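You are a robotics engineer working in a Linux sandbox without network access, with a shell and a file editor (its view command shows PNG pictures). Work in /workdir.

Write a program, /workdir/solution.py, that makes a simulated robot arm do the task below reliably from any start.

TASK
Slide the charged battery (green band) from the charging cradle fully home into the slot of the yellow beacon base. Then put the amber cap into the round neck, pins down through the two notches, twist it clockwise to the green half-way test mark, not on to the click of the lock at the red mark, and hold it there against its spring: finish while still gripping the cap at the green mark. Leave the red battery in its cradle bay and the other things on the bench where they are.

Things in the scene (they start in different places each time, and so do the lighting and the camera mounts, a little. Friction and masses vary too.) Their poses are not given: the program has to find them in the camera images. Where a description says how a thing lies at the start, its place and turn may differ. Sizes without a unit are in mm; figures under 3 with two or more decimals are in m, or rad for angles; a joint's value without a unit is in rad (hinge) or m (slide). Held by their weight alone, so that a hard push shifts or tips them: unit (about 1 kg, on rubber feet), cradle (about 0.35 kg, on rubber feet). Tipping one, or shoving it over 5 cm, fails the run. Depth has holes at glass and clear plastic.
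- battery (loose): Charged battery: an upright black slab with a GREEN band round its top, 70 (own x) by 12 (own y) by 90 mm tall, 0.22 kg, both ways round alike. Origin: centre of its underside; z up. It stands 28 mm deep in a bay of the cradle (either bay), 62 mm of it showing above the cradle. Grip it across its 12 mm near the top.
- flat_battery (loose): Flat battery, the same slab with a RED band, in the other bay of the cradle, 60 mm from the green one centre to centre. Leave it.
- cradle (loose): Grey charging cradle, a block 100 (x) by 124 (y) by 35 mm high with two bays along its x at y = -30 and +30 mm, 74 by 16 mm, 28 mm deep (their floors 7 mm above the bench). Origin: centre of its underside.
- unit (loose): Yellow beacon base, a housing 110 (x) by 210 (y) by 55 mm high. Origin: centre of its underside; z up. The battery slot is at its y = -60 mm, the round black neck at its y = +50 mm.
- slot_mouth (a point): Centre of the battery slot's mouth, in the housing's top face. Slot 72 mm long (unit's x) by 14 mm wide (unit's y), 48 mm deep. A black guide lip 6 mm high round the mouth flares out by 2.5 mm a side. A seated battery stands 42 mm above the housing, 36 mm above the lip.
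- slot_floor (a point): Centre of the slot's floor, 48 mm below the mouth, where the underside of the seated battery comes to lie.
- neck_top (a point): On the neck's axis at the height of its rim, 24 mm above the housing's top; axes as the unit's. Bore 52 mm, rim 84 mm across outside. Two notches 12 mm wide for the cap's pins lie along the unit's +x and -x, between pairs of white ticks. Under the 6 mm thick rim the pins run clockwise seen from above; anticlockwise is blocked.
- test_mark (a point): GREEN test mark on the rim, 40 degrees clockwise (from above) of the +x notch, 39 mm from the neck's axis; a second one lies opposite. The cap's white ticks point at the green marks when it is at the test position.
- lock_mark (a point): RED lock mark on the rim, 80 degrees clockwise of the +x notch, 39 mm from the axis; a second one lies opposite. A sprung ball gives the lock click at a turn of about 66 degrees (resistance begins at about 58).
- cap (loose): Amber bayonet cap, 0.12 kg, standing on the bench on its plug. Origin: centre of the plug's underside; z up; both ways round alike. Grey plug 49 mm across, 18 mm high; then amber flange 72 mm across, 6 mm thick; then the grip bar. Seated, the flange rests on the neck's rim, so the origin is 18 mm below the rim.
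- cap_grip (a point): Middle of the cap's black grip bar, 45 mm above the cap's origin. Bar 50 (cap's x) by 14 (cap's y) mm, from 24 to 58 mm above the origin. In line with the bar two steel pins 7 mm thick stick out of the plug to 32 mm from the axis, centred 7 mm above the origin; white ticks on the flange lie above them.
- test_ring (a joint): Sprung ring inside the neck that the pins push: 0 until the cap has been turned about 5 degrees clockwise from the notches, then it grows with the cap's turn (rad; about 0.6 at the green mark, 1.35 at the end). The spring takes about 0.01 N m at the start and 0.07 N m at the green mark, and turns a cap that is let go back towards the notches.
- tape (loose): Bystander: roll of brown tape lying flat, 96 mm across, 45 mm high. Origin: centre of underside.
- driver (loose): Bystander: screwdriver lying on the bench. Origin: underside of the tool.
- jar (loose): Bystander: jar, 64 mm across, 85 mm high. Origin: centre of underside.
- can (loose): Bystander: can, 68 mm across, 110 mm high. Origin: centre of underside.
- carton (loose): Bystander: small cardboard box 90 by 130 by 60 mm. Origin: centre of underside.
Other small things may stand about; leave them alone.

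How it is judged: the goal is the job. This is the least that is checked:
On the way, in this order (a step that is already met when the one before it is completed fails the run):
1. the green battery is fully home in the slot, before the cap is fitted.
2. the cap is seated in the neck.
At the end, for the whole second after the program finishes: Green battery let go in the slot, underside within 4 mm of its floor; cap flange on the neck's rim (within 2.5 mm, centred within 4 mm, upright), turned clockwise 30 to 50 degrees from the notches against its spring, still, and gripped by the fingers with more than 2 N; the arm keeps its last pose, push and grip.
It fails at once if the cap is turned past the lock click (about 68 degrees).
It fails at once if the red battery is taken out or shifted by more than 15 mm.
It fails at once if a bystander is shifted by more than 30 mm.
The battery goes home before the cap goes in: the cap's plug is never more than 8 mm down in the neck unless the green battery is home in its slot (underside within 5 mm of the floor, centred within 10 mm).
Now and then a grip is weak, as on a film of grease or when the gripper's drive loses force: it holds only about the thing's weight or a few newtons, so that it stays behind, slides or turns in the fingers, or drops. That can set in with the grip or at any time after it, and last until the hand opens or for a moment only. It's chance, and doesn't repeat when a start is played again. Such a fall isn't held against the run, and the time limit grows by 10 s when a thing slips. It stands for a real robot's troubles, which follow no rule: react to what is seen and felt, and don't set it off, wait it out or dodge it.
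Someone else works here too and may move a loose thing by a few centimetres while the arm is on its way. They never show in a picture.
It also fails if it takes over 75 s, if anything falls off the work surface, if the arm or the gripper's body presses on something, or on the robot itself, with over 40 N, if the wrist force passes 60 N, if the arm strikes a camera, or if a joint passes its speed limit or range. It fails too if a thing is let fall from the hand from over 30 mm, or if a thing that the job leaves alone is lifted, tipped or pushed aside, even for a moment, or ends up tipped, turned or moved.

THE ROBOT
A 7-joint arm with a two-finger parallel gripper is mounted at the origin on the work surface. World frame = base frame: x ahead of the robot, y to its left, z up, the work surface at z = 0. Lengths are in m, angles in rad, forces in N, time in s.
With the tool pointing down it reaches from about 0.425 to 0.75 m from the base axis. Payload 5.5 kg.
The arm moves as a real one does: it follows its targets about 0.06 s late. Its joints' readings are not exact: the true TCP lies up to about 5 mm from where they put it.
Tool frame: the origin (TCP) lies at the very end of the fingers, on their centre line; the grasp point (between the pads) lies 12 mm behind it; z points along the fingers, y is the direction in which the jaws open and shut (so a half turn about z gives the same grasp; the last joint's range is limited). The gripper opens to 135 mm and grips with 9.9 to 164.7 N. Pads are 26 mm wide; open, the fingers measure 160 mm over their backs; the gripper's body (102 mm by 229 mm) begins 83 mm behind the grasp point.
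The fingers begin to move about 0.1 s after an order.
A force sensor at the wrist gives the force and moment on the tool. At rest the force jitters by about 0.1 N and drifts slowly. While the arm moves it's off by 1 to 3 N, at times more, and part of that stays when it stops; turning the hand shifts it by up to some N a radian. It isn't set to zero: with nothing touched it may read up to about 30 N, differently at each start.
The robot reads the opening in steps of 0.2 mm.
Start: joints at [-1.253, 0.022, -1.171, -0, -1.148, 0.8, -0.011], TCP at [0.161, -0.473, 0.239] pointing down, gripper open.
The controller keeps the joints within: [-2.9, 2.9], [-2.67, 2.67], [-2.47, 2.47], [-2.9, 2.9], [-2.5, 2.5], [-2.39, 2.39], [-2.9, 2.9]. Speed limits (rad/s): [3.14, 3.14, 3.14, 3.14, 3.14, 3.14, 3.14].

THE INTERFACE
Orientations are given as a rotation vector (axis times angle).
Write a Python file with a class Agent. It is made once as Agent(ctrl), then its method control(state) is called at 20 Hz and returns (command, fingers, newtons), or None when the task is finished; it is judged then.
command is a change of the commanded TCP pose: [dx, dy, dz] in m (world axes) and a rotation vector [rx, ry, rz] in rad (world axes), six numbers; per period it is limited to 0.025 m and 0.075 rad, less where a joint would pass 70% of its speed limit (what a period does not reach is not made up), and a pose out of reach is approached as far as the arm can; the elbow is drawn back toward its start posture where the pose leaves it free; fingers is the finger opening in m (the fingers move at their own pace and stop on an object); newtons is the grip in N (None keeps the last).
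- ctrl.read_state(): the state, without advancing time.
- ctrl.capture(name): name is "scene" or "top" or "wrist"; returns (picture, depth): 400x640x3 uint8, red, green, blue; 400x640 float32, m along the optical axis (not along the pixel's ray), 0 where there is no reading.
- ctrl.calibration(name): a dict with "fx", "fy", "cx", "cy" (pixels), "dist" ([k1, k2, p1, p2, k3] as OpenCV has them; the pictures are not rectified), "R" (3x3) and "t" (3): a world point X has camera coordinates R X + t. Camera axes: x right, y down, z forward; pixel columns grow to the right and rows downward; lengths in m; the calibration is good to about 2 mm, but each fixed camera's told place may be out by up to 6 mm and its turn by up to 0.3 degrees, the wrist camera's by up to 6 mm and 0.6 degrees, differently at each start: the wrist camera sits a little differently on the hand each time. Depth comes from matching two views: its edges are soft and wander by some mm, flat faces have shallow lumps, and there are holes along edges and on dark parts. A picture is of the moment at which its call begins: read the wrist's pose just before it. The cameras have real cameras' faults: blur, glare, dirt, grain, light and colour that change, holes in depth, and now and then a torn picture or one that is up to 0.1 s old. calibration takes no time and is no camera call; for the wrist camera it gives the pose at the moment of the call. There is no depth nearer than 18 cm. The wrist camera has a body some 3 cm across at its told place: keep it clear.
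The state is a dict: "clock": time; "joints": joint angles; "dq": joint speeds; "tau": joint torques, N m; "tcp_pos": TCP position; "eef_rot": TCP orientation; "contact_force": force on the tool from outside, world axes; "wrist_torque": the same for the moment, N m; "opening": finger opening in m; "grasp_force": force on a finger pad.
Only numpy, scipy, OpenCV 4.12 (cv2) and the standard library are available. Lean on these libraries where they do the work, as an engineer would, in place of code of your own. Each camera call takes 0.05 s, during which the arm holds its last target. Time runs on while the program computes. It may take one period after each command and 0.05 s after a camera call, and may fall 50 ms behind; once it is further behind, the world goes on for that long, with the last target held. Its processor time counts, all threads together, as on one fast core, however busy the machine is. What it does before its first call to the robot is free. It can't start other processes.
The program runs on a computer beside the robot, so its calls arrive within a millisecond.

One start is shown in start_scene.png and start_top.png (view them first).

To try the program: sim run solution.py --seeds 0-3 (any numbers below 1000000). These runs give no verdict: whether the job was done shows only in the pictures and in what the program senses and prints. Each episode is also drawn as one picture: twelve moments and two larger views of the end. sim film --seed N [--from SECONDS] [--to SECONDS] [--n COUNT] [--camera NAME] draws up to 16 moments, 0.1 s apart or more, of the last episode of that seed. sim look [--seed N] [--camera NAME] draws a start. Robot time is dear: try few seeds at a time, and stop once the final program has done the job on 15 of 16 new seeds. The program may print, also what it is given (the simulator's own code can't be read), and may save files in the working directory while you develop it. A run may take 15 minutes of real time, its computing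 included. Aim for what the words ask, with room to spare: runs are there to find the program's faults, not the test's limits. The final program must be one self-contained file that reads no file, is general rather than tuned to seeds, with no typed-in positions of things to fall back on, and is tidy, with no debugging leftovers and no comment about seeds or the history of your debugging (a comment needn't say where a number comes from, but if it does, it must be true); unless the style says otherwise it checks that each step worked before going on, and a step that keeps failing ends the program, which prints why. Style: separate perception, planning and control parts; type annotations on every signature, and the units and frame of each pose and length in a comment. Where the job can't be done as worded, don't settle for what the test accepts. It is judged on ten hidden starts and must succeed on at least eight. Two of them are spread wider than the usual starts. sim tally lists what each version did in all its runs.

View /workdir/start_scene.png

View /workdir/start_top.png

```bash
cd /workdir; ls -la; sim --help; sim run --help; sim look --help; sim film --help; nproc; python3 -V
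```

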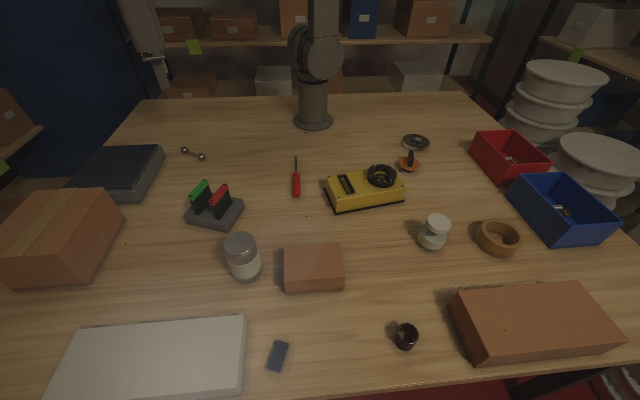

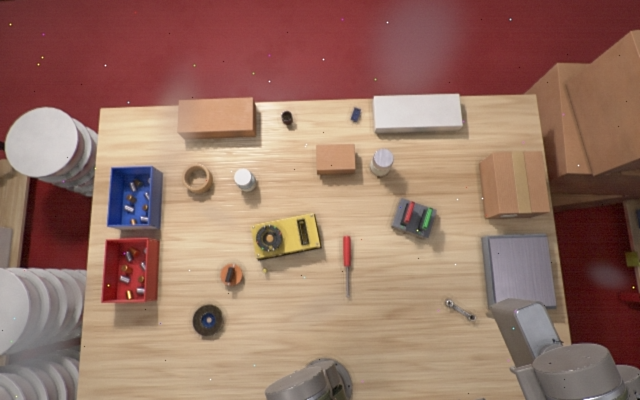

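```text
total 592
drwxr-xr-x  3 agent agent   4096 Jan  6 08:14 .
drwxr-xr-x 23 root  root    4096 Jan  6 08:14 ..
drwxr-xr-x  2 agent agent   4096 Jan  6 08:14 pics
-rw-r--r--  1 agent agent 292138 Jan  1  1970 start_scene.png
-rw-r--r--  1 agent agent 296745 Jan  1  1970 start_top.png
usage: sim [-h] {run,look,film,tally} ...

positional arguments:
  {run,look,film,tally}

options:
  -h, --help            show this help message and exit
usage: sim run [-h] [--seeds SEEDS] [--film] program

positional arguments:
  program

options:
  -h, --help     show this help message and exit
  --seeds SEEDS
  --film
usage: sim look [-h] [--seed SEED] [--camera CAMERA]

options:
  -h, --help       show this help message and exit
  --seed SEED
  --camera CAMERA
usage: sim film [-h] [--seed SEED] [--from START] [--to STOP] [--n N]
                [--camera CAMERA]

options:
  -h, --help       show this help message and exit
  --seed SEED
  --from START
  --to STOP
  --n N
  --camera CAMERA
4
Python 3.13.15
```

```bash
cd /workdir; mkdir -p dev data; cat > dev/probe.py <<'E'
import numpy as np, pickle, time
from scipy.spatial.transform import Rotation as Ro
class Agent:
    def __init__(s, ctrl):
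        s.c=ctrl
        st=ctrl.read_state(); print(st)
        d={'st':st}
        for n in ['scene','top','wrist']:
            cal=ctrl.calibration(n); im,de=ctrl.capture(n); d[n]=(im,de,cal); print(n,cal)
        pickle.dump(d,open('data/start_%d.pkl'%(time.time()*1000%1e8),'wb'))
        R=Ro.from_rotvec(st['eef_rot']).as_matrix(); print(R)
        print('cam in tool',R.T@cal['R'].T, R.T@(-cal['R'].T@cal['t']-st['tcp_pos']))
    def control(s,st): return None
E
sim run dev/probe.py --seeds 0-7 | head -150; ls data pics
```

```text
seed 0: ran (1.45 s)
  peaks (forces smoothed over 0.04 s; joint_speed as a share of its limit): {'wrist_N': 0.04, 'joint_speed': 0.0}
  printed:
    {'clock': 0.0, 'joints': array([-1.25340226e+00,  2.29764794e-02, -1.17156373e+00,  7.49302969e-05,
           -1.14815308e+00,  8.00198667e-01, -1.13957901e-02]), 'dq': array([-1.34249728e-03, -6.24102030e-04, -9.14170459e-04, -4.66808266e-05,
            7.18402450e-04,  2.33932995e-03,  2.00919047e-04]), 'tau': array([-3.94768719e-02, -4.02689882e+01,  4.71460312e+01, -2.21182053e+00,
            4.13598557e+00, -5.82569480e-02,  3.80412777e-02]), 'tcp_pos': array([ 0.16136586, -0.47286623,  0.23796665]), 'eef_rot': array([-1.82731880e+00, -2.55424813e+00, -1.29421965e-03]), 'contact_force': array([ 2.9706545 ,  5.74815179, -9.6306133 ]), 'wrist_torque': array([ 0.20164095, -0.19478198, -0.05539519]), 'grasp_force': 0.0, 'opening': 0.135135}
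    scene {'fx': 275.22222222222223, 'fy': 275.22222222222223, 'cx': 319.5, 'cy': 199.5, 'dist': array([-0.0033,  0.0014,  0.    ,  0.    ,  0.    ]), 'R': array([[ 0.16147836,  0.9868618 ,  0.00534055],
           [ 0.71075836, -0.11254235, -0.6943751 ],
           [-0.68465122,  0.11592239, -0.71959343]]), 't': array([-0.08826457, -0.36665945,  1.17928467])}
    top {'fx': 392.82, 'fy': 392.22, 'cx': 321.86, 'cy': 203.25, 'dist': array([-0.05363,  0.0599 ,  0.00045,  0.00134, -0.0205 ]), 'R': array([[-0.00728568, -0.9999726 ,  0.00130791],
           [-0.98057296,  0.00688794, -0.19603371],
           [ 0.19601933, -0.00271074, -0.98059628]]), 't': array([-0.01619295,  0.59794789,  1.21999962])}
    wrist {'fx': 608.6, 'fy': 608.6, 'cx': 311.6, 'cy': 203.0, 'dist': array([0.0161, 0.    , 0.    , 0.    , 0.    ]), 'R': array([[ 9.46114426e-01,  3.23832463e-01,  1.69270158e-04],
           [ 3.07665377e-01, -8.99043241e-01,  3.11549783e-01],
           [ 1.01042115e-01, -2.94709665e-01, -9.50229817e-01]]), 't': array([ 0.01176525, -0.51360641,  0.28619979])}
    [[-3.22923828e-01  9.46424897e-01 -3.39327514e-04]
     [ 9.46424068e-01  3.22923995e-01  1.25614177e-03]
     [ 1.29842084e-03  8.44903805e-05 -9.99999153e-01]]
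    cam in tool [[ 9.60165039e-04 -9.49824119e-01 -3.12783025e-01]
     [ 9.99999536e-01  8.85860542e-04  3.79665373e-04]
     [-8.35331892e-05 -3.12783244e-01  9.49824529e-01]] [ 0.10100326 -0.01145984 -0.19387088]
seed 1: ran (1.45 s)
  peaks (forces smoothed over 0.04 s; joint_speed as a share of its limit): {'wrist_N': 0.04, 'joint_speed': 0.0}
  printed:
    {'clock': 0.0, 'joints': array([-1.25339951e+00,  2.29789927e-02, -1.17156756e+00,  7.22005562e-05,
           -1.14815230e+00,  8.00205921e-01, -1.14012106e-02]), 'dq': array([-0.00114659, -0.00012656,  0.00164185,  0.00111231,  0.00088657,
            0.00132241,  0.00058474]), 'tau': array([-3.39386651e-02, -4.02277787e+01,  4.71658421e+01, -2.16276521e+00,
            4.17269448e+00, -4.24296057e-02,  3.73960475e-02]), 'tcp_pos': array([ 0.16136455, -0.47286234,  0.23796363]), 'eef_rot': array([-1.82730277e+00, -2.55424504e+00, -1.30289823e-03]), 'contact_force': array([ 0.86664644, -5.45239248, -2.48264222]), 'wrist_torque': array([-0.06742053, -0.01171872, -0.00929631]), 'grasp_force': 0.0, 'opening': 0.135135}
    scene {'fx': 275.22222222222223, 'fy': 275.22222222222223, 'cx': 319.5, 'cy': 199.5, 'dist': array([-0.0033,  0.0014,  0.    ,  0.    ,  0.    ]), 'R': array([[ 0.21745514,  0.97603901,  0.00781785],
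           [ 0.67557139, -0.14472223, -0.72295143],
           [-0.70449738,  0.16249102, -0.69085462]]), 't': array([-0.13070876, -0.34724327,  1.16684648])}
    top {'fx': 392.82, 'fy': 392.22, 'cx': 321.86, 'cy': 203.25, 'dist': array([-0.05363,  0.0599 ,  0.00045,  0.00134, -0.0205 ]), 'R': array([[-0.03936696, -0.99918114, -0.00934265],
           [-0.97835256,  0.04044402, -0.20295457],
           [ 0.20316624,  0.0011507 , -0.97914358]]), 't': array([0.01901667, 0.59355829, 1.23984123])}
    wrist {'fx': 608.6, 'fy': 608.6, 'cx': 311.6, 'cy': 203.0, 'dist': array([0.0161, 0.    , 0.    , 0.    , 0.    ]), 'R': array([[ 9.46114426e-01,  3.23832463e-01,  1.69270158e-04],
           [ 3.07665377e-01, -8.99043241e-01,  3.11549783e-01],
           [ 1.01042115e-01, -2.94709665e-01, -9.50229817e-01]]), 't': array([ 0.01176571, -0.51360708,  0.28620263])}
    [[-3.22930596e-01  9.46422586e-01 -3.45741890e-04]
     [ 9.46421740e-01  3.22930771e-01  1.26752539e-03]
     [ 1.31126536e-03  8.21050898e-05 -9.99999137e-01]]
    cam in tool [[ 9.53009998e-04 -9.49820108e-01 -3.12795228e-01]
     [ 9.99999542e-01  8.78314474e-04  3.79701487e-04]
     [-8.59155310e-05 -3.12795447e-01  9.49820510e-01]] [ 0.10100198 -0.01146007 -0.19387549]
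seed 2: ran (1.45 s)
  peaks (forces smoothed over 0.04 s; joint_speed as a share of its limit): {'wrist_N': 0.04, 'joint_speed': 0.0}
  printed:
    {'clock': 0.0, 'joints': array([-1.25339582e+00,  2.29790865e-02, -1.17156579e+00,  7.46745623e-05,
           -1.14815529e+00,  8.00208121e-01, -1.13993830e-02]), 'dq': array([ 0.00083236,  0.00040797,  0.00099823, -0.00102338,  0.00072119,
            0.00063882,  0.00017061]), 'tau': array([-4.02203074e-02, -4.02656043e+01,  4.71042512e+01, -2.21227003e+00,
            4.14727535e+00, -5.54601166e-02, -6.53333181e-03]), 'tcp_pos': array([ 0.16136694, -0.47285964,  0.23796413]), 'eef_rot': array([-1.82729837e+00, -2.55424637e+00, -1.30906817e-03]), 'contact_force': array([-0.22176347, -2.10030121, -8.25741665]), 'wrist_torque': array([-0.01164601,  0.12447917, -0.032266  ]), 'grasp_force': 0.0, 'opening': 0.135135}
    scene {'fx': 275.22222222222223, 'fy': 275.22222222222223, 'cx': 319.5, 'cy': 199.5, 'dist': array([-0.0033,  0.0014,  0.    ,  0.    ,  0.    ]), 'R': array([[ 0.1422338 ,  0.98971498, -0.01529052],
           [ 0.70330854, -0.11191959, -0.7020193 ],
           [-0.69651033,  0.08909692, -0.71199375]]), 't': array([-0.06397052, -0.37687682,  1.18793162])}
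    top {'fx': 392.82, 'fy': 392.22, 'cx': 321.86, 'cy': 203.25, 'dist': array([-0.05363,  0.0599 ,  0.00045,  0.00134, -0.0205 ]), 'R': array([[ 0.01433947, -0.99956896,  0.02561765],
           [-0.97979178, -0.01915844, -0.19910052],
           [ 0.1995055 , -0.02224496, -0.97964418]]), 't': array([-0.02869636,  0.60108593,  1.24486358])}
    wrist {'fx': 608.6, 'fy': 608.6, 'cx': 311.6, 'cy': 203.0, 'dist': array([0.0161, 0.    , 0.    , 0.    , 0.    ]), 'R': array([[ 9.46114426e-01,  3.23832463e-01,  1.69270158e-04],
           [ 3.07665377e-01, -8.99043241e-01,  3.11549783e-01],
           [ 1.01042115e-01, -2.94709665e-01, -9.50229817e-01]]), 't': array([ 0.01177706, -0.51360923,  0.28620023])}
    [[-3.22933222e-01  9.46421690e-01 -3.44658507e-04]
     [ 9.46420840e-01  3.22933395e-01  1.27158021e-03]
     [ 1.31475283e-03  8.44434992e-05 -9.99999132e-01]]
    cam in tool [[ 9.50234516e-04 -9.49819019e-01 -3.12798542e-01]
     [ 9.99999545e-01  8.76408294e-04  3.76615624e-04]
     [-8.35774462e-05 -3.12798757e-01  9.49819420e-01]] [ 0.1009981  -0.01147381 -0.19387306]
seed 3: ran (1.45 s)
  peaks (forces smoothed over 0.04 s; joint_speed as a share of its limit): {'wrist_N': 0.04, 'joint_speed': 0.0}
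  printed:
    {'clock': 0.0, 'joints': array([-1.25339848e+00,  2.29785931e-02, -1.17156853e+00,  7.43629100e-05,
           -1.14814861e+00,  8.00204476e-01, -1.13985183e-02]), 'dq': array([ 1.33049237e-04,  6.72378394e-04, -6.90236641e-05, -7.11449151e-04,
            7.21211421e-05, -5.09671614e-04, -4.09673868e-06]), 'tau': array([ 1.61809537e-03, -4.02480064e+01,  4.71257662e+01, -2.24990474e+00,
            4.14620398e+00, -3.15410780e-02,  4.59966502e-02]), 'tcp_pos': array([ 0.16136677, -0.47286388,  0.23796368]), 'eef_rot': array([-1.82730671e+00, -2.55424821e+00, -1.30121133e-03]), 'contact_force': array([ 2.7048023 , -0.02368222,  0.22758046]), 'wrist_torque': array([-8.76311535e-05, -3.67858035e-02, -2.53769932e-02]), 'grasp_force': 0.0, 'opening': 0.135135}
    scene {'fx': 275.22222222222223, 'fy': 275.22222222222223, 'cx': 319.5, 'cy': 199.5, 'dist': array([-0.0033,  0.0014,  0.    ,  0.    ,  0.    ]), 'R': array([[ 0.16580017,  0.98614366, -0.00556705],
           [ 0.70172642, -0.12194374, -0.70193287],
           [-0.69288552,  0.11247404, -0.71222135]]), 't': array([-0.0805124 , -0.37647664,  1.18815784])}
    top {'fx': 392.82, 'fy': 392.22, 'cx': 321.86, 'cy': 203.25, 'dist': array([-0.05363,  0.0599 ,  0.00045,  0.00134, -0.0205 ]), 'R': array([[ 0.02308792, -0.99972094, -0.00499872],
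           [-0.98480339, -0.02188194, -0.1722889 ],
           [ 0.17213144,  0.00890055, -0.98503378]]), 't': array([-0.00774382,  0.57951865,  1.2598953 ])}
    wrist {'fx': 608.6, 'fy': 608.6, 'cx': 311.6, 'cy': 203.0, 'dist': array([0.0161, 0.    , 0.    , 0.    , 0.    ]), 'R': array([[ 9.46114426e-01,  3.23832463e-01,  1.69270158e-04],
           [ 3.07665377e-01, -8.99043241e-01,  3.11549783e-01],
           [ 1.01042115e-01, -2.94709665e-01, -9.50229817e-01]]), 't': array([ 0.01176936, -0.51360779,  0.28620199])}
    [[-3.22929780e-01  9.46422865e-01 -3.42410204e-04]
     [ 9.46422025e-01  3.22929951e-01  1.26382001e-03]
     [ 1.30668267e-03  8.40605604e-05 -9.99999143e-01]]
    cam in tool [[ 9.53873415e-04 -9.49821540e-01 -3.12790875e-01]
     [ 9.99999542e-01  8.79746948e-04  3.78113257e-04]
     [-8.39632983e-05 -3.12791092e-01  9.49821944e-01]] [ 0.10100239 -0.01146501 -0.19387554]
seed 4: ran (1.45 s)
  peaks (forces smoothed over 0.04 s; joint_speed as a share of its limit): {'wrist_N': 0.04, 'joint_speed': 0.0}
  printed:
    {'clock': 0.0, 'joints': array([-1.25339887e+00,  2.29791081e-02, -1.17156657e+00,  7.65618526e-05,
           -1.14815173e+00,  8.00204289e-01, -1.14044694e-02]), 'dq': array([-3.90128563e-04, -6.64186067e-04, -4.19690739e-04,  2.69282444e-04,
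            5.85944082e-04,  3.71175056e-05, -7.57034173e-06]), 'tau': array([-2.54315561e-02, -4.02989554e+01,  4.71107069e+01, -2.20471269e+00,
            4.12745726e+00, -1.20862426e-03, -1.65163324e-02]), 'tcp_pos': array([ 0.16136739, -0.47286281,  0.23796405]), 'eef_rot': array([-1.82729857e+00, -2.55425404e+00, -1.30518185e-03]), 'contact_force': array([-6.7171202 , -0.5501565 , -2.03852446]), 'wrist_torque': array([ 0.00381873,  0.21861581, -0.04472483]), 'grasp_force': 0.0, 'opening': 0.135135}
    scene {'fx': 275.22222222222223, 'fy': 275.22222222222223, 'cx': 319.5, 'cy': 199.5, 'dist': array([-0.0033,  0.0014,  0.    ,  0.    ,  0.    ]), 'R': array([[ 0.16724004,  0.9858894 , -0.00727043],
           [ 0.67587412, -0.12001359, -0.72718011],
           [-0.71779172,  0.11669973, -0.68640821]]), 't': array([-0.1054577 , -0.32875333,  1.19606932])}
    top {'fx': 392.82, 'fy': 392.22, 'cx': 321.86, 'cy': 203.25, 'dist': array([-0.05363,  0.0599 ,  0.00045,  0.00134, -0.0205 ]), 'R': array([[ 0.08462813, -0.99640621,  0.00356866],
           [-0.97530201, -0.08356794, -0.20445634],
           [ 0.20401979,  0.01382223, -0.97886918]]), 't': array([-0.05221886,  0.59438753,  1.2425581 ])}
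    wrist {'fx': 608.6, 'fy': 608.6, 'cx': 311.6, 'cy': 203.0, 'dist': array([0.0161, 0.    , 0.    , 0.    , 0.    ]), 'R': array([[ 9.46114426e-01,  3.23832463e-01,  1.69270158e-04],
           [ 3.07665377e-01, -8.99043241e-01,  3.11549783e-01],
           [ 1.01042115e-01, -2.94709665e-01, -9.50229817e-01]]), 't': array([ 0.01176181, -0.51360639,  0.28620356])}
    [[-3.22935814e-01  9.46420807e-01 -3.40930467e-04]
     [ 9.46419964e-01  3.22935983e-01  1.26586639e-03]
     [ 1.30814100e-03  8.61301919e-05 -9.99999141e-01]]
    cam in tool [[ 9.47496848e-04 -9.49821090e-01 -3.12792263e-01]
     [ 9.99999548e-01  8.74334987e-04  3.74160817e-04]
     [-8.19006160e-05 -3.12792476e-01  9.49821489e-01]] [ 0.10100376 -0.01145737 -0.19387609]
seed 5: ran (1.45 s)
  peaks (forces smoothed over 0.04 s; joint_speed as a share of its limit): {'wrist_N': 0.04, 'joint_speed': 0.0}
  printed:
    {'clock': 0.0, 'joints': array([-1.25339828e+00,  2.29762003e-02, -1.17156728e+00,  7.01808273e-05,
           -1.14815121e+00,  8.00200843e-01, -1.14053000e-02]), 'dq': array([-6.59891475e-04, -1.25682340e-03,  6.02758825e-04, -6.75654520e-05,
            6.62652151e-04, -1.38421098e-03, -7.84321611e-04]), 'tau': array([-8.24316918e-03, -4.03089645e+01,  4.71484761e+01, -2.26887324e+00,
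            4.12002091e+00, -6.56944336e-02,  5.48582591e-02]), 'tcp_pos': array([ 0.16136505, -0.47286518,  0.2379653 ]), 'eef_rot': array([-1.82730061e+00, -2.55425439e+00, -1.29194868e-03]), 'contact_force': array([ 1.33140265, -6.76681112, -1.31731977]), 'wrist_torque': array([-0.37086658, -0.11146673,  0.20810834]), 'grasp_force': 0.0, 'opening': 0.135135}
    scene {'fx': 275.22222222222223, 'fy': 275.22222222222223, 'cx': 319.5, 'cy': 199.5, 'dist': array([-0.0033,  0.0014,  0.    ,  0.    ,  0.    ]), 'R': array([[ 0.16870896,  0.98556043,  0.01441971],
           [ 0.70226994, -0.10992405, -0.70337304],
           [-0.69163156,  0.12879187, -0.71067464]]), 't': array([-0.09044146, -0.36761002,  1.17861841])}
    top {'fx': 392.82, 'fy': 392.22, 'cx': 321.86, 'cy': 203.25, 'dist': array([-0.05363,  0.0599 ,  0.00045,  0.00134, -0.0205 ]), 'R': array([[-0.01600822, -0.9997661 ,  0.0145427 ],
           [-0.98117372,  0.01290756, -0.19269544],
           [ 0.19246265, -0.01735363, -0.98115084]]), 't': array([-0.00843365,  0.58850951,  1.23544876])}
    wrist {'fx': 608.6, 'fy': 608.6, 'cx': 311.6, 'cy': 203.0, 'dist': array([0.0161, 0.    , 0.    , 0.    , 0.    ]), 'R': array([[ 9.46114426e-01,  3.23832463e-01,  1.69270158e-04],
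           [ 3.07665377e-01, -8.99043241e-01,  3.11549783e-01],
           [ 1.01042115e-01, -2.94709665e-01, -9.50229817e-01]]), 't': array([ 0.01177722, -0.51360898,  0.28619875])}
    [[-3.22934937e-01  9.46421105e-01 -3.44643377e-04]
     [ 9.46420272e-01  3.22935111e-01  1.25816102e-03]
     [ 1.30204759e-03  8.01266715e-05 -9.99999149e-01]]
    cam in tool [[ 9.48426177e-04 -9.49822995e-01 -3.12786475e-01]
     [ 9.99999546e-01  8.73340716e-04  3.80152794e-04]
     [-8.79087017e-05 -3.12786694e-01  9.49823392e-01]] [ 0.10100007 -0.01147105 -0.19387164]
seed 6: ran (1.45 s)
  peaks (forces smoothed over 0.04 s; joint_speed as a share of its limit): {'wrist_N': 0.04, 'joint_speed': 0.0}
  printed:
    {'clock': 0.0, 'joints': array([-1.25340250e+00,  2.29757498e-02, -1.17156738e+00,  7.31864042e-05,
           -1.14815620e+00,  8.00207647e-01, -1.14005551e-02]), 'dq': array([ 8.55404980e-05, -7.69064970e-04, -2.32159726e-04,  3.68378070e-04,
            3.44797480e-04, -4.47334120e-05,  1.19303023e-04]), 'tau': array([ 9.51611592e-03, -4.02299141e+01,  4.71477898e+01, -2.20442793e+00,
            4.10181147e+00, -3.43366667e-02,  8.62436533e-03]), 'tcp_pos': array([ 0.16136284, -0.47286028,  0.23796495]), 'eef_rot': array([-1.82730624e+00, -2.55424104e+00, -1.30610403e-03]), 'contact_force': array([-3.01644593,  7.63711797,  0.85333746]), 'wrist_torque': array([0.21666187, 0.06076484, 0.22257234]), 'grasp_force': 0.0, 'opening': 0.135135}
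    scene {'fx': 275.22222222222223, 'fy': 275.22222222222223, 'cx': 319.5, 'cy': 199.5, 'dist': array([-0.0033,  0.0014,  0.    ,  0.    ,  0.    ]), 'R': array([[ 0.19527809,  0.98074468,  0.00251754],
           [ 0.69796233, -0.13716846, -0.7028751 ],
           [-0.68899569,  0.13901326, -0.71130883]]), 't': array([-0.11834117, -0.35719384,  1.17780561])}
    top {'fx': 392.82, 'fy': 392.22, 'cx': 321.86, 'cy': 203.25, 'dist': array([-0.05363,  0.0599 ,  0.00045,  0.00134, -0.0205 ]), 'R': array([[ 0.01258849, -0.99991339,  0.00383931],
           [-0.98324444, -0.01307677, -0.18182238],
           [ 0.18185684, -0.00148611, -0.98332389]]), 't': array([-0.03029937,  0.60174834,  1.23923418])}
    wrist {'fx': 608.6, 'fy': 608.6, 'cx': 311.6, 'cy': 203.0, 'dist': array([0.0161, 0.    , 0.    , 0.    , 0.    ]), 'R': array([[ 9.46114426e-01,  3.23832463e-01,  1.69270158e-04],
           [ 3.07665377e-01, -8.99043241e-01,  3.11549783e-01],
           [ 1.01042115e-01, -2.94709665e-01, -9.50229817e-01]]), 't': array([ 0.01176617, -0.5136073 ,  0.28620317])}
    [[-3.22927490e-01  9.46423645e-01 -3.45554750e-04]
     [ 9.46422797e-01  3.22927664e-01  1.26990414e-03]
data:
start_23352552.pkl
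start_23352608.pkl
start_23352646.pkl
start_23352675.pkl
start_23365138.pkl
start_23365146.pkl
start_23365940.pkl
start_23366676.pkl

pics:
```

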